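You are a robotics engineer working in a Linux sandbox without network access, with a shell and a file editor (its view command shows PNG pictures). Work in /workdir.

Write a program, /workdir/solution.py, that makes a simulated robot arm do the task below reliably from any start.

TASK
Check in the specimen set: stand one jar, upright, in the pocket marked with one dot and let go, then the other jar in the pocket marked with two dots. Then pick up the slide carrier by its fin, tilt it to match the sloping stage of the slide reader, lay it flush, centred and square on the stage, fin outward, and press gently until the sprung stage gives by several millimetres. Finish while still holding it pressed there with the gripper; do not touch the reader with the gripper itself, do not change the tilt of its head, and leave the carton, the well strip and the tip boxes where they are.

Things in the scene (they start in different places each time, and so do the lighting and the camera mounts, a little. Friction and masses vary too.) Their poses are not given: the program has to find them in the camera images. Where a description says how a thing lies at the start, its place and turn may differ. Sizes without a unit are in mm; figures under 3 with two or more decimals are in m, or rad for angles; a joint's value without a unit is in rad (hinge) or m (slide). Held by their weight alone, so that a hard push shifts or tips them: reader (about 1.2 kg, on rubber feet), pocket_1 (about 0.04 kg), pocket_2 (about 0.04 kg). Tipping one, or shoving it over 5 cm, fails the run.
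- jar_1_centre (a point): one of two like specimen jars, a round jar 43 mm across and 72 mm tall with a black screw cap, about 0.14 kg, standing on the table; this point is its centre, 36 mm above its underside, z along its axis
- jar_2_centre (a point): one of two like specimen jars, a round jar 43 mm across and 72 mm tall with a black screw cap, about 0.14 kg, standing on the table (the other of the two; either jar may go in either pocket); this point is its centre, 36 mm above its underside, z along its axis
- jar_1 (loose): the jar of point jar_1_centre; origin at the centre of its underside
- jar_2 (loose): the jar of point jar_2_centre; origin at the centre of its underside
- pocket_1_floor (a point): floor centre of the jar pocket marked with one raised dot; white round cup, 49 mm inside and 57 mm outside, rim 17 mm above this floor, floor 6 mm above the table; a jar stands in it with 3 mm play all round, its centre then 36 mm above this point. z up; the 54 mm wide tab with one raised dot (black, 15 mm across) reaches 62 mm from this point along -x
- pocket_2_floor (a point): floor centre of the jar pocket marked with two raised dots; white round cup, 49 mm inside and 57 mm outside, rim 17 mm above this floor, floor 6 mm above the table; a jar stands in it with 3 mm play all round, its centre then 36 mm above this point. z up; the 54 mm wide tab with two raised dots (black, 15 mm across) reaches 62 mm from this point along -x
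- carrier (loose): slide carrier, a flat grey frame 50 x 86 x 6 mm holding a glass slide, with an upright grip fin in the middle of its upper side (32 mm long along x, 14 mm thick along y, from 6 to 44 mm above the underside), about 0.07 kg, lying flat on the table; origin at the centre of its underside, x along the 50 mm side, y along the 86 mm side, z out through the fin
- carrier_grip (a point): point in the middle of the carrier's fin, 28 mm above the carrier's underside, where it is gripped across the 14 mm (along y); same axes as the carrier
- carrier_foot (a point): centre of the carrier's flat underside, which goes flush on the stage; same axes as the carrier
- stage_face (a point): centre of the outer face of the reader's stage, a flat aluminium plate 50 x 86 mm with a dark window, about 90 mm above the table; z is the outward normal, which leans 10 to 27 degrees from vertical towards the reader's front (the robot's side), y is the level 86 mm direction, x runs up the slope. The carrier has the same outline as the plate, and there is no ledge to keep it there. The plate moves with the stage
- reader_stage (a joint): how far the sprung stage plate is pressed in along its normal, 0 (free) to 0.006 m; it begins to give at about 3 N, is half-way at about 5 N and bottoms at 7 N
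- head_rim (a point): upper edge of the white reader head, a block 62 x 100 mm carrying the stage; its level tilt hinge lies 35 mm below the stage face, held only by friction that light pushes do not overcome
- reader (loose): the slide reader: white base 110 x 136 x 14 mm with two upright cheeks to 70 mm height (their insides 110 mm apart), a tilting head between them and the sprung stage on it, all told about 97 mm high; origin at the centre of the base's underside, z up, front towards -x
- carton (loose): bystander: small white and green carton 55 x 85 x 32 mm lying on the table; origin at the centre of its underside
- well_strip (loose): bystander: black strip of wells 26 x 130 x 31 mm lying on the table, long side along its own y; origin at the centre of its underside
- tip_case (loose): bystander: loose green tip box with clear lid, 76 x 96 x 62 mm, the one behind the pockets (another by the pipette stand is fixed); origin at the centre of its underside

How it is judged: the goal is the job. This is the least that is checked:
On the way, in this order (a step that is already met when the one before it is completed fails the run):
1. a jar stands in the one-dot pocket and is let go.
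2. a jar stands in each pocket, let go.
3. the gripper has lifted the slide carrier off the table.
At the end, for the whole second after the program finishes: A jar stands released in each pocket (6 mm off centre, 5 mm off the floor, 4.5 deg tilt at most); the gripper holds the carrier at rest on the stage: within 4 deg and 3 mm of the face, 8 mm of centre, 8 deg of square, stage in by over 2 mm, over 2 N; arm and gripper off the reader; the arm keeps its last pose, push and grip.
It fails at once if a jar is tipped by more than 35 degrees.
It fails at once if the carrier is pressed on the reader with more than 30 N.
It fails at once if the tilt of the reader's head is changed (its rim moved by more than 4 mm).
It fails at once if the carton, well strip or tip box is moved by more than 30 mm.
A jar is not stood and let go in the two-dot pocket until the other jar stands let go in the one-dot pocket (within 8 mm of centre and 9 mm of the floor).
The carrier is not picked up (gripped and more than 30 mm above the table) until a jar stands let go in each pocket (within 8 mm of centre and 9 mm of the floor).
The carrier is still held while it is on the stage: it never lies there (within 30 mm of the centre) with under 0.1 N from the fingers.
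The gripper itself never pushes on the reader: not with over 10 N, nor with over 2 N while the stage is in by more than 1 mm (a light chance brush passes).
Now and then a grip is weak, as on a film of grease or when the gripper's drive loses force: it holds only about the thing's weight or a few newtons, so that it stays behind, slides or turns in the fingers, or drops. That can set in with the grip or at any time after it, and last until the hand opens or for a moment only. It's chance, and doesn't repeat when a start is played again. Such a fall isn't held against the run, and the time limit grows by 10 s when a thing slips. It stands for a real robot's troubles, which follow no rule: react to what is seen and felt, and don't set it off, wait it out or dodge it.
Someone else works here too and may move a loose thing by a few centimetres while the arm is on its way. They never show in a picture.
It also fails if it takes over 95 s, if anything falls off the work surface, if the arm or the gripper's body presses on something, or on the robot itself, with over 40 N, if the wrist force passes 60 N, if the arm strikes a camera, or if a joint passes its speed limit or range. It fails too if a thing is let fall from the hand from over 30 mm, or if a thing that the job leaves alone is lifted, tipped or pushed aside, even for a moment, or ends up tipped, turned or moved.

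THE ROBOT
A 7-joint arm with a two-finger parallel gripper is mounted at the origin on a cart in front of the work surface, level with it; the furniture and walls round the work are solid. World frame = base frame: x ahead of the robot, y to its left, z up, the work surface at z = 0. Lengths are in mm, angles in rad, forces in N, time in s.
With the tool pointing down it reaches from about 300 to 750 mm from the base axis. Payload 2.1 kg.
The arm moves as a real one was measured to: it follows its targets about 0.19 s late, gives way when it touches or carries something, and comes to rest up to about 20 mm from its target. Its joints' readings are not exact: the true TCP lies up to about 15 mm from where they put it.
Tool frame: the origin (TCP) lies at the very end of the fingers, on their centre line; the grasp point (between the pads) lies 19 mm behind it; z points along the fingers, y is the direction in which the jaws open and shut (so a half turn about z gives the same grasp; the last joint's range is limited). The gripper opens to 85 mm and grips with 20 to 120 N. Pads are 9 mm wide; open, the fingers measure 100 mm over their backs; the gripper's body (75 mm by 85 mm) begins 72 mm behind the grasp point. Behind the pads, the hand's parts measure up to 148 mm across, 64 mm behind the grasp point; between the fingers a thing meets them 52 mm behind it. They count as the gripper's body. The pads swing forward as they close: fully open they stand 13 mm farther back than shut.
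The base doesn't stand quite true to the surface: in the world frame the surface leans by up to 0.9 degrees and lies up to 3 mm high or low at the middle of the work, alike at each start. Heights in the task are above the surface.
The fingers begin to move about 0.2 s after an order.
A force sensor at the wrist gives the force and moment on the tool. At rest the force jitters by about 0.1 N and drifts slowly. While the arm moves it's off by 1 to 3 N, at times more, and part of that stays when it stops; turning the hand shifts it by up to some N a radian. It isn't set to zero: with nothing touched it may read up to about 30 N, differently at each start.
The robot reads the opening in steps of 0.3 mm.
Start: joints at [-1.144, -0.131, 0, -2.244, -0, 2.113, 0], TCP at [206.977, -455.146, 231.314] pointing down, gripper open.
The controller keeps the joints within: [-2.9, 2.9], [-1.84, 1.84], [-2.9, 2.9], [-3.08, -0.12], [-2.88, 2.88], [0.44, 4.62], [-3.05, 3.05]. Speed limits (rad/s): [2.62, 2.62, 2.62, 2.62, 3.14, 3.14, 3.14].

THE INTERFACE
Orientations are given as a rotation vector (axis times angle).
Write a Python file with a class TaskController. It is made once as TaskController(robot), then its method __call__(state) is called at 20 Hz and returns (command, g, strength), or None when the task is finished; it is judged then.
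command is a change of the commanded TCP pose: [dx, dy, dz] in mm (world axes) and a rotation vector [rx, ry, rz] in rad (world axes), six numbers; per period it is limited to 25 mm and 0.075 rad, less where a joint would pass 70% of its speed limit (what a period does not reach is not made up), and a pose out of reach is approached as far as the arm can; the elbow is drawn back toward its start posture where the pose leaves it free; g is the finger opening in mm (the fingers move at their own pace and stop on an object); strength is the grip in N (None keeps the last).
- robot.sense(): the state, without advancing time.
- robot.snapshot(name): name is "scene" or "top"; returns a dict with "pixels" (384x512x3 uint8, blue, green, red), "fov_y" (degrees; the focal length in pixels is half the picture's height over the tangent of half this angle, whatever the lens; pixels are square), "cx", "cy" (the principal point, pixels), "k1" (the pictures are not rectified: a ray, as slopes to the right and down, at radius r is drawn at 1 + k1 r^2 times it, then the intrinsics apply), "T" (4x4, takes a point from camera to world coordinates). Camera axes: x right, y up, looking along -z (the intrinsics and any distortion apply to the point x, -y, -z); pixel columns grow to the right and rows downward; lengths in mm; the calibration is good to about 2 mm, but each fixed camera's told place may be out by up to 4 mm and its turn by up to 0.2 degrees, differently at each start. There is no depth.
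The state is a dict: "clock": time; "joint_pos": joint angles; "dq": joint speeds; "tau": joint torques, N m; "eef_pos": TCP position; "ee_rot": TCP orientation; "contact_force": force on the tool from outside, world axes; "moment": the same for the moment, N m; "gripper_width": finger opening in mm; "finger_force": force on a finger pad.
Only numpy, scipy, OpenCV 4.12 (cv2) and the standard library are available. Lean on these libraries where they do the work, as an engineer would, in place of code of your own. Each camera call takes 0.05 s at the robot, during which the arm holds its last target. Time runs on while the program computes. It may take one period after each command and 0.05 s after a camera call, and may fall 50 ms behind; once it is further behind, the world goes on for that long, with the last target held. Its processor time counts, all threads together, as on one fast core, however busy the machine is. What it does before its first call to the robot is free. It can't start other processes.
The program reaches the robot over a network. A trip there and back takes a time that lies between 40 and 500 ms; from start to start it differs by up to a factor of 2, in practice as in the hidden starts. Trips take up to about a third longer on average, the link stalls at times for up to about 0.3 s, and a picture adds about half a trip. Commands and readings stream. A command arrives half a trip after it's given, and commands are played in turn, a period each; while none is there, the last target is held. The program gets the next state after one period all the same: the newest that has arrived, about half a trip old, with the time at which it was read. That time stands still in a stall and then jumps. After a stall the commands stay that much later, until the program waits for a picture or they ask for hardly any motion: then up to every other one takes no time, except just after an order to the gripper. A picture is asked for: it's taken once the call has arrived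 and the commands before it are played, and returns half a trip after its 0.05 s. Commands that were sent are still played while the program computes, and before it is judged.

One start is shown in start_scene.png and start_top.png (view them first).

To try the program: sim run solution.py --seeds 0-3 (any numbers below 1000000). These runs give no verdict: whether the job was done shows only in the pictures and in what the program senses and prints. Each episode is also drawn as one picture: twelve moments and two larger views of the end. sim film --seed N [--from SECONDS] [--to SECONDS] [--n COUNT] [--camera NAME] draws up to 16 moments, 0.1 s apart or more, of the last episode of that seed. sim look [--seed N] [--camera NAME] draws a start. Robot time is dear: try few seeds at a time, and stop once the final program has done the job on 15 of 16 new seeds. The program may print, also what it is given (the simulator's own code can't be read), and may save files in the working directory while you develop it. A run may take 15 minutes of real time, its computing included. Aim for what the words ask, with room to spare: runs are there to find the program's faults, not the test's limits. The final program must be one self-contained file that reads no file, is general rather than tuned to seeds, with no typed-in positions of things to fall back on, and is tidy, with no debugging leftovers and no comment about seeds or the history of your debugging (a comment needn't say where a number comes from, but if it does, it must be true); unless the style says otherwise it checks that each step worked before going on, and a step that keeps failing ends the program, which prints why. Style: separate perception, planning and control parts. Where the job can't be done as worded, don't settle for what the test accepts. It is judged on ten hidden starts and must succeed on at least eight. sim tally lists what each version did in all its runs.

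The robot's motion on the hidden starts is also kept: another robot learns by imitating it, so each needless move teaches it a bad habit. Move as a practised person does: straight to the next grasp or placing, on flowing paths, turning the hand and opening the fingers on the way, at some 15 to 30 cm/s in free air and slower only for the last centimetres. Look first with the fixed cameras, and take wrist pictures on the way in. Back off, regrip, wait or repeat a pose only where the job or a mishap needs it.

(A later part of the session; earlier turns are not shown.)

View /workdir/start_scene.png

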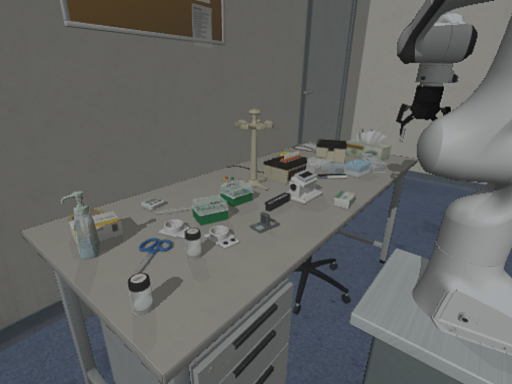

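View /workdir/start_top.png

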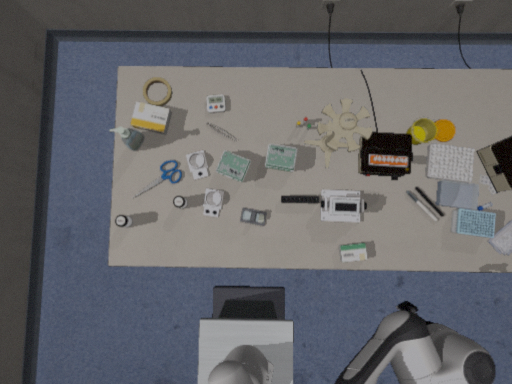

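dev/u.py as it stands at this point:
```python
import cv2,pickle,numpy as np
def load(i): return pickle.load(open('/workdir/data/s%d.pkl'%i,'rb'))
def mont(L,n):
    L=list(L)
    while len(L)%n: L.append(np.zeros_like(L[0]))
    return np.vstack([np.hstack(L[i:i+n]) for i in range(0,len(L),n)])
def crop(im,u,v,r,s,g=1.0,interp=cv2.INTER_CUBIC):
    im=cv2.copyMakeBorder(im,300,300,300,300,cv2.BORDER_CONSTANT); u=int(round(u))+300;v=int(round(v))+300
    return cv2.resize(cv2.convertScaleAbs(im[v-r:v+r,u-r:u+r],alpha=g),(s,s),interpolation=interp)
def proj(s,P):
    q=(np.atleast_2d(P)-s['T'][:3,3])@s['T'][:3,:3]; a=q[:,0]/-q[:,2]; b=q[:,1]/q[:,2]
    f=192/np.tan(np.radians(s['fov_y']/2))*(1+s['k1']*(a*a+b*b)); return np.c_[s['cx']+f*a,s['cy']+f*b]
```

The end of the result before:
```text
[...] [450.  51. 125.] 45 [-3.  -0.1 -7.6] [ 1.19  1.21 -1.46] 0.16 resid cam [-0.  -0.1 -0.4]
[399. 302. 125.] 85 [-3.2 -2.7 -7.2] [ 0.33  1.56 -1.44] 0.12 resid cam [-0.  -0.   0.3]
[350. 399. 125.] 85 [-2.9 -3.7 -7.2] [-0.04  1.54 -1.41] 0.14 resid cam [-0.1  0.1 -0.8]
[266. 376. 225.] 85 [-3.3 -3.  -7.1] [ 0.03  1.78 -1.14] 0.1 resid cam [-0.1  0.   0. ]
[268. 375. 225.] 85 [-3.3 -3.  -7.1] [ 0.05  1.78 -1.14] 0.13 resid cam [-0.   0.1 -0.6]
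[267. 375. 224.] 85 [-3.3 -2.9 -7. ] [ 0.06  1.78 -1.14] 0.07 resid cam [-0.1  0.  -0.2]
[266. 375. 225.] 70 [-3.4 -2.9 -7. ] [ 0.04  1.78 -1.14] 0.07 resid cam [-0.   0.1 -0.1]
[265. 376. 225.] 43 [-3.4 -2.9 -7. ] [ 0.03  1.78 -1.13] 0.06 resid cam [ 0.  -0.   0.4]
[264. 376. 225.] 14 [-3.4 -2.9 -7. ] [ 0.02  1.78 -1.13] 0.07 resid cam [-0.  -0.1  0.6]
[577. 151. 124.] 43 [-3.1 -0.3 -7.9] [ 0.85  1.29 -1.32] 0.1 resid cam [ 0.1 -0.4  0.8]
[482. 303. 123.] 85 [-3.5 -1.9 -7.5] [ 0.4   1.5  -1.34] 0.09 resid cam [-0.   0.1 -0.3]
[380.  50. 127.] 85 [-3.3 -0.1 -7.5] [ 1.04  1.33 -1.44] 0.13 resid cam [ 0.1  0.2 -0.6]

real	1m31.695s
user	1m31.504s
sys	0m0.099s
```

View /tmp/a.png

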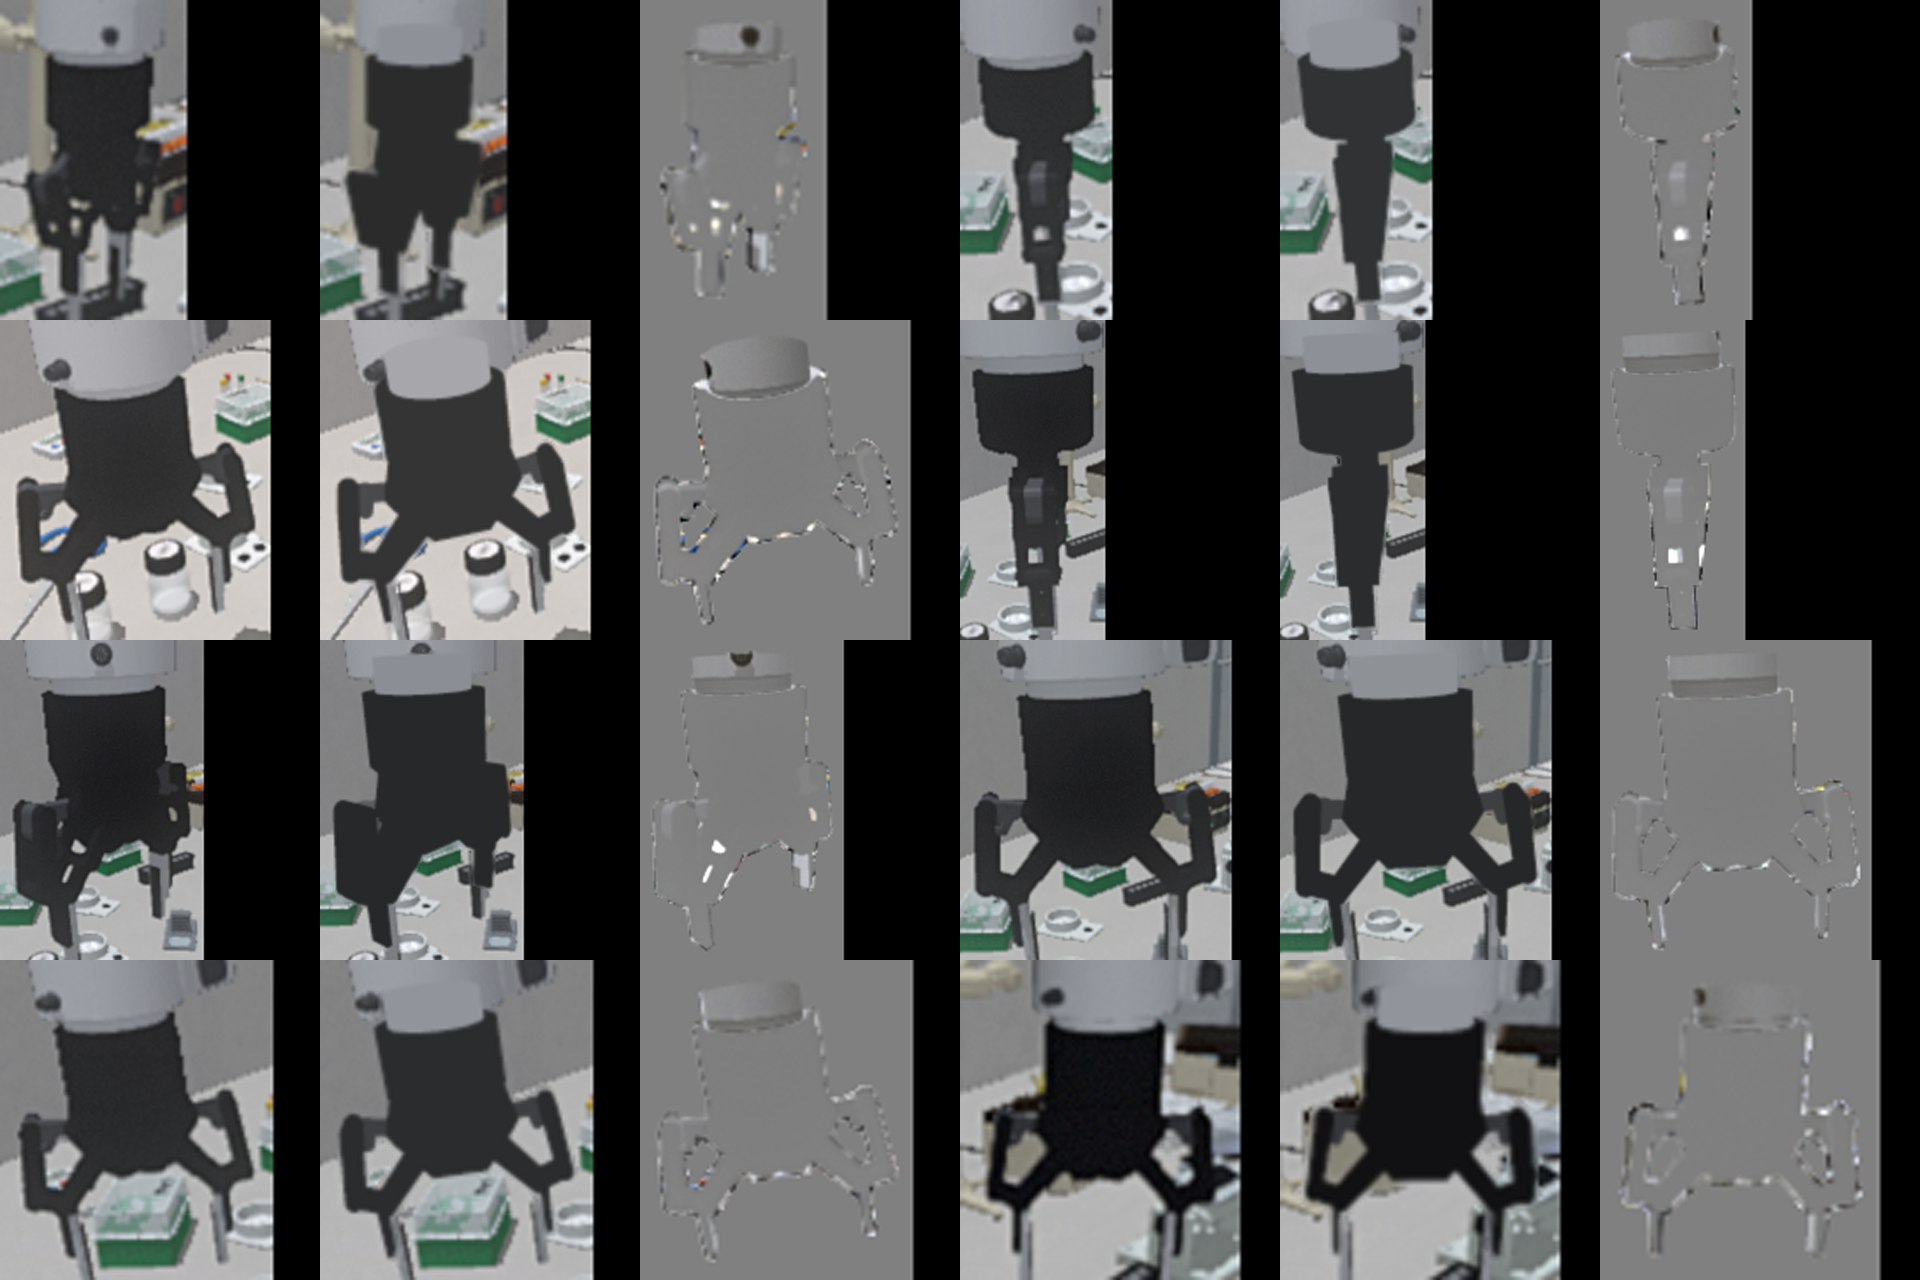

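```bash
cd /workdir/dev; export OMP_NUM_THREADS=1 OPENBLAS_NUM_THREADS=1
cat > part1.py <<'E'
"""Check in a specimen set: two jars into their pockets, the slide carrier onto the reader.

Perception  fits rendered models of the things and of the hand to the fixed cameras' pictures,
            and keeps cameras, table and arm registered to each other with a Kalman filter.
Planning    chooses grasps and lays out timed, rounded paths.
Control     tracks those paths with the soft arm and carries out the guarded moves.
Job         strings the steps together, checks each of them and recovers from mishaps.

Units are mm, rad, N and s. Poses are in the table frame: the base frame, levelled so that the
work surface is z = 0.
"""
from collections import deque, namedtuple
from functools import lru_cache

import cv2
import numpy as np
from scipy.linalg import block_diag
from scipy.ndimage import gaussian_filter1d
from scipy.spatial.transform import Rotation

cv2.setNumThreads(1)

PERIOD = 0.05
UP = np.array([0.0, 0.0, 1.0])

JAR_RADIUS, JAR_HEIGHT = 21.5, 72.0
POCKET_FLOOR, POCKET_RIM = 6.0, 23.0
FIN_THICKNESS, FIN_TOP = 14.0, 44.0
HINGE_HEIGHT, HINGE_TO_STAGE = 58.0, 35.0


class Mishap(Exception):
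    """A step did not work; the message says how."""


class Pose(namedtuple("Pose", "p R")):
    """A rigid transform: position and rotation matrix."""

    def __matmul__(self, other):
        return Pose(self.apply(other.p), self.R @ other.R)

    def apply(self, points):
        return points @ self.R.T + self.p

    def inverse(self):
        return Pose(-self.p @ self.R, self.R.T)

    def shifted(self, offset):
        return Pose(self.p + offset, self.R)


def turn(rotvec):
    return cv2.Rodrigues(np.array(rotvec, float))[0]


def rotvec_of(matrix):
    return Rotation.from_matrix(matrix).as_rotvec()


def wrap(angle, period=2 * np.pi):
    return (angle + period / 2) % period - period / 2


# ======================================================================================
# Perception: models
# ======================================================================================
# A model is a list of convex parts, painted in order. A part is (shade number, corners) or
# (shade number, corners, corners of a second outline that clips it).

_ANGLES = np.linspace(0, 2 * np.pi, 24, endpoint=False)
CIRCLE = np.c_[np.cos(_ANGLES), np.sin(_ANGLES), np.zeros(24)]


def span(half):
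    return -half, half


def box(xs, ys, zs):
    return np.array([(x, y, z) for x in xs for y in ys for z in zs], float)


def rings(radius, zs, x=0.0, y=0.0):
    return np.vstack([CIRCLE * radius + (x, y, z) for z in zs])


def block(side, top, xs, ys, zs):
    return [(side, box(xs, ys, zs)), (top, box(xs, ys, zs[1:]))]


def placed(parts, pose):
    return [(shade, *map(pose.apply, outlines)) for shade, *outlines in parts]


def cap_model():
    """The jar's black cap and its label; the clear body shows too little to be of use."""
    return [(0, np.vstack([rings(20, (54.6, 69.8)), rings(18.1, (JAR_HEIGHT,))])),
            (1, rings(18.1, (JAR_HEIGHT,))), (2, rings(14.7, (JAR_HEIGHT,)))]


def pocket_model(dot_ys):
    plates = [((-61.3, 0), span(26)), ((-32, 31), span(32))]
    mouth = rings(24.6, (POCKET_RIM,))
    return ([(0, box(*plate, (0, 6))) for plate in plates]
            + [(1, box(*plate, (6,))) for plate in plates]
            + [(2, rings(7, (6.3, 9.2), -47, y)) for y in dot_ys]
            + [(3, rings(28, (6, POCKET_RIM))), (1, rings(28, (POCKET_RIM,))), (4, mouth),
               (5, mouth, rings(24.6, (POCKET_FLOOR,)))])


def carrier_model():
    return (block(0, 1, span(24.5), span(42.8), (0, 6))
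            + [(2, box(span(16.7), (s * 12.6, s * 35.4), (6,))) for s in (-1, 1)]
            + [(k, box(span(11.7), (s * 18.9, s * 36.2), (6,))) for k, s in ((3, -1), (4, 1))]
            + block(5, 6, span(15), span(6.4), (6, 43.4)))


def reader_models():
    """The parts behind the head, the head about its hinge, and the parts before it."""
    def knob(s):
        return [(2, rings(12.7, (s * 64, s * 74.5), 0, HINGE_HEIGHT)[:, [0, 2, 1]])]

    def cheek(s):
        return block(0, 1, span(21.2), (s * 55, s * 64), (14, 70))

    behind = (block(0, 1, span(53), span(66.4), (0, 14)) + knob(-1) + cheek(-1)
              + [(3, box(span(27.3), span(49.5), (14, 45)))])
    head = ([(3, box(span(27), span(49.3), (-15, 10)))]
            + block(3, 4, span(31), span(49.3), (10, 18))
            + [(5, box(span(23.8), span(35), (18, 29)))]
            + block(5, 6, span(25), span(43), (29, HINGE_TO_STAGE))
            + [(7, box(span(13.7), span(34.9), (HINGE_TO_STAGE,)))])
    return behind, head, cheek(1) + knob(1)


def head_pose(tilt):
    return Pose(HINGE_HEIGHT * UP, turn((0, -tilt, 0)))


@lru_cache(maxsize=8)
def hand_model(opening):
    """The dark parts of the gripper and the arm's flange, in the tool frame."""
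    def slab(half, *outlines):
        yz = np.vstack(outlines)
        return np.vstack([np.c_[np.full(len(yz), x), yz] for x in span(half)])

    def pin(centre, radius):
        return CIRCLE[::2, :2] * radius + centre

    angle = np.arccos((opening / 2 - 5.7) / 57.5)
    swing = turn(UP * (angle - np.arctan2(44, 37)))[:2, :2]
    root, drive = np.array([13.2, 60.9]), np.array([30.6, 54.9])
    finger = root + 57.5 * np.array([np.cos(angle), np.sin(angle)])
    knuckle, heel = drive + swing @ (31.3, -3.5), finger + (18.1, -6.4)
    linkage = [
        (1, slab(3.4, pin(drive, 5.1), pin(knuckle, 5.1))),
        (1, slab(3.4, pin(knuckle, 5), pin(knuckle + swing @ (-10, 0), 5),
                 pin(knuckle + swing @ (-8.1, 12.3), 4))),
        (0, np.vstack([slab(19.4, pin(root, 6.1)), slab(11.2, pin(finger, 6.1))])),
        (0, slab(12, pin(knuckle, 6.2), pin(heel, 5.8))),
        (0, slab(6.9, pin(finger, 6.2), pin(heel, 6.2))),
        (0, slab(7.5, finger + [(1, 0), (6.5, 0), (5.3, 37.1), (1, 37.1)]))]
    palm = np.array([(35.8, 33.6), (41.9, 57.8), (36.8, 66.2), (17.9, 90.3)])
    parts = [(shade, corners * (1, s, 1)) for shade, corners in linkage for s in (-1, 1)]
    parts += [(0, slab(8.3, palm, palm * (-1, 1))),
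              (0, np.vstack([rings(37.4, (-10.5, 33)), rings(35.1, (35.4,))])),
              (2, rings(29, (-10.5, -22)))]
    return [(shade, corners - 180.6 * UP) for shade, corners in parts]


def hand_outline(opening):
    """All of the hand that can hide something: the gripper, its pale fingers and the wrist."""
    fingers = [(0, box(span(6), (s * opening / 2, s * (opening / 2 + 8)), (-70, 0)))
               for s in (-1, 1)]
    return hand_model(opening) + fingers + [(0, rings(52, (-200, -380)))]


class Kind:
    """What a thing looks like. Its place on the table is (x, y, yaw, tilt of the head)."""

    def __init__(self, name, parts, shades, yaws, anchor, radius, height, head=(), before=()):
        self.name, self.parts, self.head, self.before = name, parts, list(head), list(before)
        self.shades = shades                    # usual brightness, relative to the table's
        self.yaws = np.radians(yaws)            # turns to try in a search
        self.anchor = anchor                    # height at which the pictures place it best
        self.radius, self.height = radius, height
        self.steps = np.array([1, 1, 0.03 * (len(yaws) > 1), 0.04 * bool(head)])

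    @staticmethod
    def pose(place):
        return Pose(np.array([place[0], place[1], 0.0]), turn(UP * place[2]))

    def at(self, place):
        parts = self.parts + placed(self.head, head_pose(place[3])) + self.before
        return placed(parts, self.pose(place))

    def anchor_at(self, place):
        return np.array([place[0], place[1], self.anchor])


_POCKET_SHADES = (0.55, 1.6, 0.08, 0.55, 0.55, 1.6)
_BEHIND, _HEAD, _BEFORE = reader_models()
JAR = Kind("jar", cap_model(), (0.04, 0.08, 1.4), [0], 66, JAR_RADIUS, JAR_HEIGHT)
POCKET_1 = Kind("one-dot pocket", pocket_model([0]), _POCKET_SHADES, range(-40, 41, 8),
                12, 30, POCKET_RIM)
POCKET_2 = Kind("two-dot pocket", pocket_model([-13, 13]), _POCKET_SHADES, range(-40, 41, 8),
                12, 30, POCKET_RIM)
CARRIER = Kind("carrier", carrier_model(), (0.2, 0.5, 0.9, 1.1, 1.1, 0.2, 0.5),
               range(-90, 90, 10), 12, 20, FIN_TOP)
READER = Kind("reader", _BEHIND, (0.55, 1.6, 0.05, 0.55, 1.5, 0.35, 1.35, 0.08),
              range(-36, 37, 6), 65, 75, 105, _HEAD, _BEFORE)
USUAL_TILT = np.radians(18.5)
JAR_OUTLINE = [(0, rings(JAR_RADIUS, (0, JAR_HEIGHT)))]
HAND_SHADES = (0.03, 0.08, 0.8)
HAND_MIDDLE = -100 * UP


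# ======================================================================================
# Perception: cameras and pictures
# ======================================================================================

class Camera:
    BLUR = {"scene": 0.5, "top": 0.62}

    def __init__(self, name, shot):
        matrix = np.asarray(shot["T"], float)
        self.name, self.blur = name, self.BLUR[name]
        self.told = self.pose = Pose(matrix[:3, 3], matrix[:3, :3])
        self.size = np.array(shot["pixels"].shape[1::-1])
        self.focal = self.size[1] / 2 / np.tan(np.radians(shot["fov_y"]) / 2)
        self.centre, self.k1 = np.array([shot["cx"], shot["cy"]]), shot["k1"]

    def project(self, points):
        local = (points - self.pose.p) @ self.pose.R
        slope = local[..., :2] / local[..., 2:] * (-1, 1)
        return self.centre + self.focal * slope * (1 + self.k1 * (slope**2).sum(-1, keepdims=True))

    def point_at(self, pixel, height):
        """Where the rays through the pixels reach the given height."""
        slope = (pixel - self.centre) / self.focal
        slope = slope / (1 + self.k1 * (slope**2).sum(-1, keepdims=True))
        ray = (slope * (1, -1)) @ self.pose.R.T[:2] - self.pose.R[:, 2]
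        return self.pose.p + ray * (height - self.pose.p[2]) / ray[..., 2:]

    def window(self, parts, margin):
        pixels = self.project(np.vstack([part[1] for part in parts]))
        low = np.clip(np.floor(pixels.min(0)) - margin, 0, self.size - 4).astype(int)
        high = np.clip(np.ceil(pixels.max(0)) + margin + 1, low + 4, self.size).astype(int)
        return np.s_[low[1]:high[1], low[0]:high[0]]

    def render(self, parts, window, fine=4):
        """The share of each pixel of the window that each shade covers."""
        rows, cols = window
        size = cols.stop - cols.start, rows.stop - rows.start
        canvas = np.zeros((size[1] * fine, size[0] * fine), np.uint8)
        pixels = self.project(np.vstack([outline for part in parts for outline in part[1:]]))
        pixels = (pixels - (cols.start, rows.start) + 0.5) * fine - 0.5
        sixteenths = np.rint(pixels * 16).astype(np.int32)
        start = 0
        for shade, *outlines in parts:
            hulls = []
            for outline in outlines:
                hulls.append(cv2.convexHull(sixteenths[start:start + len(outline)]))
                start += len(outline)
            hull = hulls[0] if len(hulls) == 1 else cv2.intersectConvexConvex(*hulls)[1]
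            if hull is None:
                continue
            hull = hull.astype(np.int32)
            x, y, w, h = cv2.boundingRect(hull)
            hull -= 6 * np.sign(hull - np.int32((x + w // 2, y + h // 2)))  # filling adds a border
            cv2.fillConvexPoly(canvas, hull, shade + 1, cv2.LINE_8, 4)
        layers = [cv2.resize(cv2.compare(canvas, shade + 1, cv2.CMP_EQ), size,
                             interpolation=cv2.INTER_AREA)
                  for shade in range(max(part[0] for part in parts) + 1)]
        cover = cv2.GaussianBlur(cv2.merge(layers).astype(np.float32) / 255, (5, 5), self.blur)
        return np.atleast_3d(cover)


def edge_field(brightness):
    """Edge directions, of about unit length wherever there is a clear edge in any light."""
    log = np.log(brightness + np.float32(0.12))
    dx, dy = (cv2.Sobel(log, cv2.CV_32F, *order, scale=1 / 8) for order in ((1, 0), (0, 1)))
    length = np.sqrt(dx * dx + dy * dy + np.float32(0.1**2))
    return cv2.merge([dx / length, dy / length])


class Picture:
    """A picture in linear light, scaled so that the table's brightness is 1."""
    LINEAR = (np.arange(256, dtype=np.float32) / 255)**2.2
    OUTLIER, NOISE = 0.18, 0.3

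    def __init__(self, camera, shot, work_area):
        self.camera = camera
        linear = cv2.LUT(np.ascontiguousarray(shot["pixels"]), self.LINEAR)
        cols, rows = np.clip(camera.project(work_area), 0, camera.size - 1).astype(int).T
        self.colour = linear / np.percentile(linear[rows, cols], 60, axis=0).astype(np.float32)
        self.edges = edge_field(cv2.cvtColor(self.colour, cv2.COLOR_BGR2GRAY))
        self.clear = np.ones(linear.shape[:2], np.float32)

    def hide(self, *models):
        """From now on disregard the pixels that these models cover, and no others."""
        self.clear[:] = 1
        for parts in models:
            window = self.camera.window(parts, 3)
            cover = self.camera.render([(0, part[1]) for part in parts], window, fine=1)
            self.clear[window] *= cv2.dilate(cover, np.ones((3, 3))) < 0.05

    def search(self, parts, shades, reach):
        """Edge agreement (1 at best) of the model for every shift of up to `reach` pixels.

        Returns the scores and the shift that belongs to the first of them."""
        rows, cols = window = self.camera.window(parts, 2)
        template = edge_field(1 + self.camera.render(parts, window, 2) @ (np.float32(shades) - 1))
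        top, left = max(rows.start - reach, 0), max(cols.start - reach, 0)
        area = np.s_[top:rows.stop + reach, left:cols.stop + reach]
        clear, energy = self.clear[area], (template**2).sum(2)
        agreed = cv2.matchTemplate(self.edges[area] * clear[..., None], template, cv2.TM_CCORR)
        whole = energy.sum() + 1e-6
        seen = whole if clear.all() else cv2.matchTemplate(clear, energy, cv2.TM_CCORR)
        return (agreed / np.maximum(0.8 * seen + 0.2 * whole, 0.45 * whole),
                np.array([left - cols.start, top - rows.start]))

    def best_shift(self, parts, shades, reach):
        scores, origin = self.search(parts, shades, reach)
        _, score, _, peak = cv2.minMaxLoc(scores)
        return score, origin + peak

    def share_in_view(self, parts):
        window = self.camera.window(parts, 1)
        cover = self.camera.render(parts, window, fine=1).sum(2)
        return (cover * self.clear[window]).sum() / (cover.sum() + 1e-6)

    def _explain(self, window, cover, used):
        """Fit a colour to each shade; the background is carried in from around the outline."""
        image, total = self.colour[window], cover.sum(2)
        outside = (total < 0.03) * self.clear[window] + np.float32(1e-6)
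        behind = (cv2.GaussianBlur(image * outside[..., None], (0, 0), 1.6)[used]
                  / cv2.GaussianBlur(outside, (0, 0), 1.6)[used][:, None])
        shares, own = cover[used], image[used] - (1 - total[used])[:, None] * behind
        weight = np.ones(len(shares), np.float32)
        ridge = 0.05 * np.eye(shares.shape[1], dtype=np.float32)
        for _ in range(3):
            weighted = shares.T * weight
            colours = np.linalg.solve(weighted @ shares + ridge, weighted @ own + 0.05)
            residual = own - shares @ colours
            weight = 1 / (1 + np.einsum("ij,ij->i", residual, residual) / (3 * self.OUTLIER**2))
        return behind, colours, residual.ravel(), np.repeat(weight, 3) / self.NOISE**2

    def fit(self, model, start, steps, prior=None, rounds=2):
        """Robust Gauss-Newton fit of model(x) to the pixels; a step of 0 fixes that parameter.

        `prior` is the information held about `start`. Returns x and the picture's information."""
        x = np.array(start, float)
        basis = np.diag(steps)[np.flatnonzero(steps)]
        if prior is None:
            prior = np.zeros((len(x), len(x)))
        stiffness = basis @ prior @ basis.T + 0.02 * np.eye(len(basis))
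        for _ in range(rounds):
            window = self.camera.window(model(x), 5)
            fine = 4 if window[0].stop - window[0].start < 70 else 3

            def cover_at(values):
                return self.camera.render(model(values), window, fine)

            cover = cover_at(x)
            used = (cover.sum(2) > 0.004) & (self.clear[window] > 0)
            changes = np.array([(cover_at(x + d) - cover_at(x - d))[used] / 2 for d in basis])
            jacobian = None
            for _ in range(4):
                behind, colours, residual, weight = self._explain(window, cover, used)
                if jacobian is None:
                    jacobian = changes @ colours - changes.sum(2, keepdims=True) * behind
                    jacobian = jacobian.reshape(len(basis), -1)
                weighted = jacobian * weight
                normal = weighted @ jacobian.T
                pull = 1.3 * weighted @ residual - basis @ prior @ (x - start)
                step = np.linalg.solve(normal + stiffness, pull)
                x += step @ basis
                if step @ normal @ step < 0.05:
                    break
                cover = cover_at(x)
        unit = np.linalg.pinv(basis)
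        return x, unit @ normal @ unit.T


# ======================================================================================
# Perception: registration of cameras, arm and table
# ======================================================================================

LINKS = ((0, 333, 0), (0, 0, -1), (0, 316, 1), (82.5, 0, 1), (-82.5, 384, -1), (0, 0, 1),
         (88, 0, 1))                            # modified DH: a, d, sine of the twist
TOOL_LENGTH = 298.426


def forward_kinematics(joints):
    """The TCP's pose in the base frame, and each joint's axis and origin."""
    frame, axes, origins = Pose(np.zeros(3), np.eye(3)), [], []
    for (a, d, twist), angle in zip(LINKS, joints):
        lean = turn((twist * np.pi / 2, 0, 0))
        frame = frame @ Pose(lean @ (a, 0, d), lean @ turn(UP * angle))
        axes.append(frame.R[:, 2])
        origins.append(frame.p)
    return frame.shifted(TOOL_LENGTH * axes[-1]), np.array(axes), np.array(origins)


def carry_twist(lever):
    """Takes a small shift and turn about one point to the same about a point `lever` away."""
    matrix = np.eye(6)
    matrix[:3, 3:] = np.cross(lever, np.eye(3))
    return matrix


class Registration:
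    """Kalman filter over the mounting errors of both cameras and the base, and joint offsets."""
    MOUNTS = {"scene": np.s_[0:6], "top": np.s_[6:12], "base": np.s_[12:18]}
    JOINTS = np.s_[18:25]
    PIVOT = np.array([500.0, 0.0, 0.0])
    # Starting values, measured for this arm and table; every run refines them.
    BASE_ERROR = np.array([0, 0, 0, 0, 0, 0])
    BASE_SPREAD = np.array([0.1, 0.1, 0.5, 0.001, 0.001, 0.0002])
    JOINT_ERROR = np.radians([0.4, 0.28, -0.48, -0.22, 1.55, -0.68, 0.33])
    JOINT_SPREAD = np.radians([0.1, 0.06, 0.1, 0.06, 0.2, 0.2, 0.3])
    CAMERA_SPREAD = np.array([2.5, 2.5, 2.5, 0.002, 0.002, 0.002])

    def __init__(self, cameras):
        self.cameras = cameras
        self.mean = np.r_[np.tile(self.BASE_ERROR, 3), self.JOINT_ERROR]
        self.cov = block_diag(np.tile(np.diag(self.BASE_SPREAD**2), (3, 3)),
                              np.diag(self.JOINT_SPREAD**2))
        for name, camera in cameras.items():
            root = carry_twist(self.PIVOT - camera.told.p) * self.CAMERA_SPREAD
            self.cov[self.MOUNTS[name], self.MOUNTS[name]] += root @ root.T
        self._apply()

    def _mount(self, name):
        error = self.mean[self.MOUNTS[name]]
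        rotation = turn(error[3:])
        return Pose(self.PIVOT + error[:3] - rotation @ self.PIVOT, rotation)

    def _apply(self):
        self.base = self._mount("base")
        for name, camera in self.cameras.items():
            camera.pose = self._mount(name) @ camera.told

    def hand(self, joints):
        return self.base @ forward_kinematics(joints + self.mean[self.JOINTS])[0]

    def hand_sensitivity(self, joints):
        """How the errors move the hand's middle away from where the scene camera expects it."""
        tcp, axes, origins = forward_kinematics(joints)
        middle = tcp.apply(HAND_MIDDLE)
        rows = np.zeros((6, len(self.mean)))
        rows[:, self.MOUNTS["base"]] = carry_twist(middle - self.PIVOT)
        rows[:, self.MOUNTS["scene"]] = -rows[:, self.MOUNTS["base"]]
        rows[:, self.JOINTS] = np.c_[np.cross(axes, middle - origins), axes].T
        return rows

    def pair_sensitivity(self, point):
        """How the errors move a point seen from the top away from the same seen from the side."""
        rows = np.zeros((2, len(self.mean)))
        for name, sign in (("scene", 1), ("top", -1)):
            ray = point - self.cameras[name].pose.p
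            level = np.c_[np.eye(2), -ray[:2] / ray[2]]
            rows[:, self.MOUNTS[name]] = sign * level @ carry_twist(point - self.PIVOT)[:3]
        return rows

    def update(self, rows, surprise, noise):
        gain = np.linalg.solve(rows @ self.cov @ rows.T + noise, rows @ self.cov).T
        self.mean = self.mean + gain @ surprise
        self.cov = self.cov - gain @ rows @ self.cov
        self._apply()


# ======================================================================================
# Perception: the things on the table
# ======================================================================================

class Thing:
    """A thing on the table. It is remembered by its pixels, so that its place follows the
    registration as that improves."""

    def __init__(self, kind):
        self.kind, self.sightings = kind, {}

    def record(self, camera, place):
        self.sightings[camera] = camera.project(self.kind.anchor_at(place)), place[2:]

    def place_from(self, camera):
        pixel, angles = self.sightings[camera]
        return np.r_[camera.point_at(pixel, self.kind.anchor)[:2], angles]

    @property
    def place(self):
        return np.mean([self.place_from(camera) for camera in self.sightings], axis=0)

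    @property
    def pose(self):
        return self.kind.pose(self.place)


def apart(a, b):
    return np.hypot(a[0] - b[0], a[1] - b[1])


def shifted_place(camera, kind, place, shift):
    pixel = camera.project(kind.anchor_at(place)) + shift
    return np.r_[camera.point_at(pixel, kind.anchor)[:2], place[2:]]


class Perception:
    WORK_X, WORK_Y = (290, 790), (-520, 500)    # the part of the table within reach
    WORK_AREA = box(np.linspace(340, 740, 20), np.linspace(-400, 440, 30), (0,))
    FOUND = 0.45                                # least edge agreement that counts as a find
    MOVED = 4.0                                 # least change of place that counts as a move

    def __init__(self, robot):
        self.robot = robot
        shots = {name: robot.snapshot(name) for name in ("top", "scene")}
        self.cameras = {name: Camera(name, shot) for name, shot in shots.items()}
        self.registration = Registration(self.cameras)
        self.top, self.scene = (Picture(self.cameras[name], shot, self.WORK_AREA)
                                for name, shot in shots.items())
        self.jars, self.pockets, self.carrier, self.reader = [], [], None, None
        self.filled = []                        # pockets in which a jar stands
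        self.in_front = []                      # models of the hand and its load in self.scene
        self.tip_boxes = self._find_tip_boxes()

    def survey(self):
        """Find everything in the first two pictures and register the cameras on the finds."""
        for _ in range(2):
            self.jars.append(self.find(JAR))
        self.reader = self.find(READER)
        for kind in (POCKET_2, POCKET_1):
            self.pockets.insert(0, self.find(kind))
        self.carrier = self.find(CARRIER)
        for thing in self.things():
            if len(thing.sightings) == 2:
                gap = thing.place_from(self.top.camera) - thing.place_from(self.scene.camera)
                rows = self.registration.pair_sensitivity(thing.kind.anchor_at(thing.place))
                self.registration.update(rows, gap[:2], np.eye(2))

    def things(self):
        return [thing for thing in (*self.jars, *self.pockets, self.carrier, self.reader) if thing]

    def jar_poses(self, but=None):
        return ([jar.pose for jar in self.jars if jar is not but]
                + [pocket.pose.shifted(POCKET_FLOOR * UP) for pocket in self.filled])

    def _find_tip_boxes(self):
        """Points on the lids of the green boxes."""
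        _, green, red = cv2.split(self.top.colour)
        mask = cv2.blur((green > 1.35 * red).astype(np.float32), (9, 9))
        rows, cols = np.nonzero(mask[::3, ::3] > 0.6)
        points = self.top.camera.point_at(3.0 * np.c_[cols, rows], 62)
        return points[(points[:, 0] > 450) & (np.abs(points[:, 1]) < 400)]

    def _hide_for(self, place, but=None):
        """Hide from the scene picture whatever stands before this place."""
        eye = self.scene.camera.pose.p
        self.scene.hide(*self.in_front, *(
            placed(JAR_OUTLINE, pose) for pose in self.jar_poses(but)
            if apart(pose.p, eye) < apart(place, eye) - 15))

    def _candidates(self, picture, kind, near, yaws, reach, taken):
        """The best (score, place) matches around a place, best first and well apart."""
        found = []
        for yaw in yaws:
            start = np.r_[near[:2], yaw, near[3]]
            scores, origin = picture.search(kind.at(start), kind.shades, reach)
            for _ in range(3 + len(taken) // 2):
                _, score, _, peak = cv2.minMaxLoc(scores)
                cv2.circle(scores, peak, 6, 0, -1)
                found.append((score, shifted_place(picture.camera, kind, start, origin + peak)))
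        kept = []
        for score, place in sorted(found, key=lambda match: -match[0]):
            if (self.WORK_X[0] < place[0] < self.WORK_X[1]
                    and self.WORK_Y[0] < place[1] < self.WORK_Y[1]
                    and all(apart(place, other) > 30 for other in taken)
                    and all(apart(place, other) > 15 for _, other in kept)):
                kept.append((score, place))
        return kept[:3]

    def find(self, kind):
        """Search the top picture for a thing not yet known; the scene picture has a vote."""
        middle = np.array([np.mean(self.WORK_X), 0, 0, USUAL_TILT])
        taken = [thing.place for thing in self.things()]
        matches = []
        for half in (-1, 1):
            near = middle + (0, half * 250, 0, 0)
            matches += self._candidates(self.top, kind, near, kind.yaws, 78, taken)
        votes = []
        for _, place in sorted(matches, key=lambda match: -match[0])[:3]:
            score, shift = self.top.best_shift(kind.at(place), kind.shades, 2)
            place = shifted_place(self.top.camera, kind, place, shift)
            self._hide_for(place)
            votes.append((2 * score + self.scene.best_shift(kind.at(place), kind.shades, 6)[0],
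                          place))
        vote, place = max(votes, key=lambda match: match[0], default=(0, None))
        if vote < 3 * self.FOUND:
            raise Mishap(f"the {kind.name} is nowhere to be seen")
        thing = Thing(kind)
        place, _ = self.top.fit(kind.at, place, kind.steps)
        thing.record(self.top.camera, place)
        self._hide_for(place)
        score, place = self._settle(kind, place, 6)
        if score > self.FOUND and self.scene.share_in_view(kind.at(place)) > 0.5:
            thing.record(self.scene.camera, place)
        return thing

    def _settle(self, kind, place, reach):
        """Fit a thing in the scene picture near a place; returns the score and the place."""
        _, shift = self.scene.best_shift(kind.at(place), kind.shades, reach)
        place = shifted_place(self.scene.camera, kind, place, shift)
        place, _ = self.scene.fit(kind.at, place, kind.steps)
        return self.scene.best_shift(kind.at(place), kind.shades, 0)[0], place
E
cat > t1.py <<'E'
from part1 import *; import u,time,sys
class Rb:
    def __init__(s,d): s.d=d
    def snapshot(s,n): return s.d[n]
oc=Perception._candidates; rec=[]
def c(s,*a): r=oc(s,*a); rec.append([x[0] for x in r]); return r
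Perception._candidates=c
A=0;B=0
for i in range(20):
    rec.clear(); t=time.process_time(); P=Perception(Rb(u.load(i))); P.survey(); t=time.process_time()-t
    print(i,'t %.2f'%t,len(P.tip_boxes))
    for k,th in enumerate([*P.jars,P.reader,*P.pockets[::-1],P.carrier]):
        s=sorted(rec[2*k]+rec[2*k+1])[::-1]; P._hide_for(th.place,th); ok=len(th.sightings)==2
        pl=th.place_from(P.scene.camera) if ok else th.place; g=th.place_from(P.top.camera)-pl
        print('   %-8s'%th.kind.name[:7],th.place[:2].round(),np.round(s[:2],2),'%.2f'%P.scene.best_shift(th.kind.at(pl),th.kind.shades,0 if ok else 3)[0],g[:2].round(1),np.degrees(g[2:]).round(1),'' if ok else 'TOPONLY')
E
python3 t1.py
```

```text
0 t 0.63 47
   jar      [501. 353.] [0.82 0.78] 0.92 [-0.2  0.2] [0. 0.] 
   jar      [479. 272.] [0.78 0.58] 0.95 [-1.   1.2] [0. 0.] 
   reader   [ 486. -288.] [0.79 0.39] 0.82 [0.9 0.1] [0.4 0.1] 
   two-dot  [517. 155.] [0.86 0.57] 0.88 [-0. -1.] [-1.3  0. ] 
   one-dot  [633.  46.] [0.83 0.36] 0.89 [ 0.3 -1.7] [-0.4  0. ] 
   carrier  [435.  30.] [0.92 0.5 ] 0.92 [0.2 1.6] [0.4 0. ] 
1 t 0.71 51
   jar      [504. 264.] [0.83 0.79] 0.90 [-0.5  0.4] [0. 0.] 
   jar      [371. 358.] [0.79 0.62] 0.98 [-0.5  1.3] [0. 0.] 
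   reader   [ 464. -321.] [0.66 0.36] 0.72 [ 0.3 -0.3] [-0.  -1.3] 
   two-dot  [584. 172.] [0.79 0.5 ] 0.81 [ 0.5 -1.6] [-0.7  0. ] 
   one-dot  [506. -47.] [0.78 0.39] 0.90 [0.2 0.3] [-0.5  0. ] 
   carrier  [437. 111.] [0.86 0.49] 0.84 [-0.4  0.4] [-0.3  0. ] 
2 t 0.73 30
   jar      [437. 268.] [0.79 0.75] 0.95 [-0.7  1.5] [0. 0.] 
   jar      [531. 264.] [0.75 0.64] 0.97 [-0.3  0.7] [0. 0.] 
   reader   [ 555. -280.] [0.77 0.38] 0.74 [ 0.3 -0. ] [ 0.5 -1.4] 
   two-dot  [578. 117.] [0.76 0.42] 0.72 [-0.1 -2.5] [-2.9  0. ] 
   one-dot  [555. -48.] [0.62 0.4 ] 0.67 [ 0.5 -0.8] [-1.1  0. ] 
   carrier  [418. -66.] [0.8  0.56] 0.71 [0.3 1.2] [0.1 0. ] 
3 t 0.66 37
   jar      [391. 313.] [0.83 0.82] 0.96 [-0.5  0.8] [0. 0.] 
   jar      [504. 308.] [0.82 0.54] 0.94 [-0.7  0.1] [0. 0.] 
   reader   [ 487. -179.] [0.78 0.4 ] 0.92 [-0.2  0.4] [0.3 0. ] 
   two-dot  [599.  -6.] [0.93 0.88] 0.96 [ 0.7 -0.2] [0.4 0. ] 
   one-dot  [496. 221.] [1.  0.4] 0.91 [ 0.1 -0.9] [-0.6  0. ] 
   carrier  [523. 124.] [0.62 0.51] 0.90 [ 0.5 -0.3] [-1.7  0. ] 
4 t 0.74 51
   jar      [384. 189.] [0.88 0.86] 0.96 [-0.4  2. ] [0. 0.] 
   jar      [517. 297.] [0.88 0.51] 0.91 [-0.3  0.2] [0. 0.] 
   reader   [ 508. -280.] [0.69 0.32] 0.81 [ 0.3 -0.1] [ 0.3 -0.3] 
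   two-dot  [630.  92.] [0.57 0.42] 0.94 [ 0.3 -1.9] [-1.6  0. ] 
   one-dot  [565. 185.] [0.58 0.37] 0.90 [ 0.1 -1.1] [-0.2  0. ] 
   carrier  [458.   6.] [0.76 0.69] 0.80 [-0.1  1. ] [-2.3  0. ] 
5 t 0.76 428
   jar      [408. 352.] [0.89 0.85] 0.96 [-0.   0.3] [0. 0.] 
   jar      [452. 288.] [0.85 0.6 ] 0.97 [-0.4  0.4] [0. 0.] 
   reader   [ 553. -318.] [0.75 0.36] 0.85 [ 0.2 -0.9] [-0.1 -0.4] 
   two-dot  [540. 142.] [0.62 0.36] 0.93 [ 0.7 -1.7] [-1.6  0. ] 
   one-dot  [546.  -5.] [0.56 0.53] 0.94 [-0.4 -0.5] [-0.3  0. ] 
   carrier  [ 453. -117.] [0.68 0.53] 0.94 [-0.5  2.4] [0.5 0. ] 
6 t 0.65 36
   jar      [560. 265.] [0.87 0.82] 0.93 [-0.7  0.7] [0. 0.] 
   jar      [403. 428.] [0.87 0.55] 0.93 [-0.4  0.3] [0. 0.] 
   reader   [ 583. -306.] [0.64 0.35] 0.76 [0.5 0.3] [ 0.8 -0.4] 
   two-dot  [699.  89.] [0.49 0.4 ] 0.91 [ 0.1 -1.6] [-0.7  0. ] 
   one-dot  [576. -20.] [0.61 0.57] 0.90 [0.4 0.1] [-1.1  0. ] 
   carrier  [516. 151.] [0.75 0.52] 0.82 [-0.2  0.3] [-2.2  0. ] 
7 t 0.70 19
   jar      [429. 424.] [0.96 0.83] 0.92 [-0.8  0.3] [0. 0.] 
   jar      [384. 254.] [0.83 0.56] 0.94 [-0.9  1.1] [0. 0.] 
   reader   [ 498. -301.] [0.79 0.39] 0.74 [0.7 0.5] [0.  0.5] 
   two-dot  [572. -21.] [0.79 0.62] 0.93 [ 0.4 -0.6] [-0.4  0. ] 
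   one-dot  [545. 202.] [0.84 0.33] 0.95 [ 0.3 -1.2] [-0.  0.] 
   carrier  [514.  80.] [0.82 0.58] 0.91 [ 0.3 -0. ] [-1.3  0. ] 
8 t 0.63 527
   jar      [489. 260.] [0.88 0.86] 0.92 [-0.5  0.8] [0. 0.] 
   jar      [540. 198.] [0.86 0.58] 0.89 [-0.6  0.7] [0. 0.] 
   reader   [ 485. -387.] [0.67 0.35] 0.85 [-0.1 -0.1] [ 0.7 -1.6] 
   two-dot  [528. -87.] [0.54 0.47] 0.93 [0.2 0.9] [0.4 0. ] 
   one-dot  [629.  79.] [0.58 0.34] 0.87 [ 0.6 -1.5] [-0.8  0. ] 
   carrier  [458. 122.] [0.55 0.51] 0.85 [ 0.2 -0.7] [0.4 0. ] 
9 t 0.70 46
   jar      [487. 373.] [0.87 0.71] 0.96 [-0.3  0.2] [0. 0.] 
   jar      [377. 433.] [0.71 0.53] 0.91 [0.2 1. ] [0. 0.] 
   reader   [ 511. -256.] [0.63 0.36] 0.80 [1.  0.3] [0.3 0.4] 
   two-dot  [543. -30.] [0.64 0.62] 0.84 [0.  0.1] [-0.2  0. ] 
   one-dot  [558. 197.] [0.7  0.37] 0.89 [-0.  -1.5] [-1.1  0. ] 
   carrier  [451.  65.] [0.64 0.5 ] 0.95 [-0.6  0.1] [-1.6  0. ] 
10 t 0.70 42
   jar      [550. 250.] [0.81 0.8 ] 0.93 [-0.9  0.2] [0. 0.] 
   jar      [447. 368.] [0.81 0.52] 0.93 [-0.9  0.5] [0. 0.] 
   reader   [ 479. -239.] [0.79 0.41] 0.75 [0.7 0.3] [ 0.4 -0.6] 
   two-dot  [546. -38.] [0.78 0.51] 0.86 [-0.  -0.4] [-0.8  0. ] 
   one-dot  [610.  85.] [0.78 0.4 ] 0.85 [ 0.6 -1.7] [-0.7  0. ] 
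   carrier  [420. 113.] [0.78 0.49] 0.88 [0.4 1.4] [0.1 0. ] 
11 t 0.66 61
   jar      [551. 246.] [0.86 0.79] 0.96 [0.1 1.1] [0. 0.] 
   jar      [405. 154.] [0.79 0.59] 0.79 [-0.1  2.6] [0. 0.] 
   reader   [ 489. -286.] [0.7  0.35] 0.38 [0. 0.] [0. 0.] TOPONLY
   two-dot  [552. -31.] [0.54 0.35] 0.47 [ 0.8 -0.8] [-2.4  0. ] 
   one-dot  [607. 127.] [0.54 0.4 ] 0.51 [-1.1 -2.9] [-2.2  0. ] 
   carrier  [484.  70.] [0.86 0.56] 0.79 [0. 0.] [0. 0.] TOPONLY
12 t 0.62 40
   jar      [523. 362.] [0.93 0.87] 0.91 [-0.3  0.2] [0. 0.] 
   jar      [488. 273.] [0.87 0.58] 0.90 [-0.2  0.4] [0. 0.] 
   reader   [ 557. -326.] [0.76 0.37] 0.84 [ 0.2 -0.7] [-0.  -1.6] 
   two-dot  [661.  53.] [0.72 0.55] 0.97 [ 0.2 -1.2] [-0.6  0. ] 
   one-dot  [539. 202.] [0.82 0.34] 0.83 [ 0.3 -0.6] [-0.8  0. ] 
   carrier  [ 476. -119.] [0.79 0.54] 0.90 [-0.3  2.1] [0.5 0. ] 
13 t 0.67 17
   jar      [419. 301.] [0.87 0.83] 0.98 [-0.3  0.6] [0. 0.] 
   jar      [447. 428.] [0.83 0.53] 0.94 [-0.5 -0. ] [0. 0.] 
   reader   [ 511. -197.] [0.78 0.41] 0.89 [ 1.2 -0.1] [0.1 1.1] 
   two-dot  [581.  50.] [0.83 0.6 ] 0.98 [ 0.1 -0.3] [-0.6  0. ] 
   one-dot  [709. 104.] [0.93 0.37] 1.00 [-0.3 -1.7] [-0.6  0. ] 
   carrier  [422. -32.] [0.67 0.53] 0.91 [-0.   1.6] [-0.9  0. ] 
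14 t 0.72 45
   jar      [443. 253.] [0.81 0.75] 0.93 [-0.9  1. ] [0. 0.] 
   jar      [367. 303.] [0.75 0.57] 0.93 [-0.7  0.6] [0. 0.] 
   reader   [ 450. -202.] [0.67 0.38] 0.64 [0.4 0.3] [ 0.1 -1.2] 
   two-dot  [585. -71.] [0.8  0.53] 0.84 [ 0.2 -0.3] [-0.7  0. ] 
   one-dot  [660.  45.] [0.82 0.36] 0.84 [ 0.1 -1.1] [-0.9  0. ] 
   carrier  [432. 145.] [0.84 0.49] 0.83 [ 0.5 -0.2] [1.1 0. ] 
15 t 0.71 42
   jar      [416. 327.] [0.9  0.88] 0.96 [-0.8  1. ] [0. 0.] 
   jar      [461. 267.] [0.9  0.54] 0.86 [-0.8  0.5] [0. 0.] 
   reader   [ 564. -352.] [0.62 0.34] 0.78 [ 0.1 -0.1] [ 0.3 -4.8] 
   two-dot  [581. 178.] [0.57 0.31] 0.84 [ 0.3 -1.4] [-0.8  0. ] 
   one-dot  [555.  -6.] [0.47 0.43] 0.94 [ 0.7 -0.5] [-0.3  0. ] 
   carrier  [568.  85.] [0.67 0.49] 0.88 [0.3 1. ] [-2.1  0. ] 
16 t 0.69 36
   jar      [465. 155.] [0.9  0.89] 0.97 [-0.5  0.9] [0. 0.] 
   jar      [420. 338.] [0.89 0.58] 0.87 [-0.9  0.7] [0. 0.] 
   reader   [ 496. -347.] [0.64 0.36] 0.86 [ 0.8 -0.2] [ 0.3 -2.2] 
   two-dot  [518. 253.] [0.73 0.44] 0.91 [ 0.4 -1. ] [0.1 0. ] 
   one-dot  [650.  85.] [0.64 0.37] 0.99 [ 0.5 -1.3] [0. 0.] 
   carrier  [519. -36.] [0.71 0.53] 0.87 [-0.5  0.7] [-2.1  0. ] 
17 t 0.75 605
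   jar      [507. 204.] [0.77 0.73] 0.95 [-0.7  0.9] [0. 0.] 
   jar      [440. 307.] [0.73 0.57] 0.96 [-0.8  1.1] [0. 0.] 
   reader   [ 482. -329.] [0.64 0.34] 0.78 [ 1.  -0.1] [0.5 0.5] 
   two-dot  [704. 158.] [0.76 0.54] 0.85 [ 0.5 -2.4] [-1.4  0. ] 
   one-dot  [590.  65.] [0.82 0.36] 0.86 [ 0.2 -1.2] [-1.  0.] 
   carrier  [455. -35.] [0.81 0.53] 0.90 [-0.7  1.9] [-0.6  0. ] 
18 t 0.74 38
   jar      [427. 373.] [0.87 0.74] 0.92 [-0.6  0.5] [0. 0.] 
   jar      [397. 262.] [0.74 0.58] 0.95 [-0.5  1. ] [0. 0.] 
   reader   [ 572. -287.] [0.83 0.52] 0.83 [-0.1 -0.2] [-0.2 -4.6] 
   two-dot  [549. 289.] [0.87 0.52] 0.88 [ 0.1 -1.1] [0. 0.] 
   one-dot  [601. -37.] [0.83 0.56] 0.92 [ 0.4 -0.1] [-0.  0.] 
   carrier  [534.  77.] [0.79 0.52] 0.81 [0.5 0.1] [-0.5  0. ] 
19 t 0.69 34
   jar      [540. 297.] [0.86 0.81] 0.91 [-0.  -0.5] [0. 0.] 
   jar      [379. 437.] [0.81 0.55] 0.92 [-1.   0.8] [0. 0.] 
   reader   [ 450. -319.] [0.79 0.42] 0.90 [-0.  -0.4] [ 0.1 -1. ] 
   two-dot  [521.  66.] [0.78 0.6 ] 0.93 [ 0.6 -0.6] [-0.2  0. ] 
   one-dot  [535. 173.] [0.9  0.37] 0.92 [ 0.4 -1.1] [-0.7  0. ] 
   carrier  [ 411. -114.] [0.73 0.53] 0.89 [0.1 1.9] [-0.6  0. ]
```

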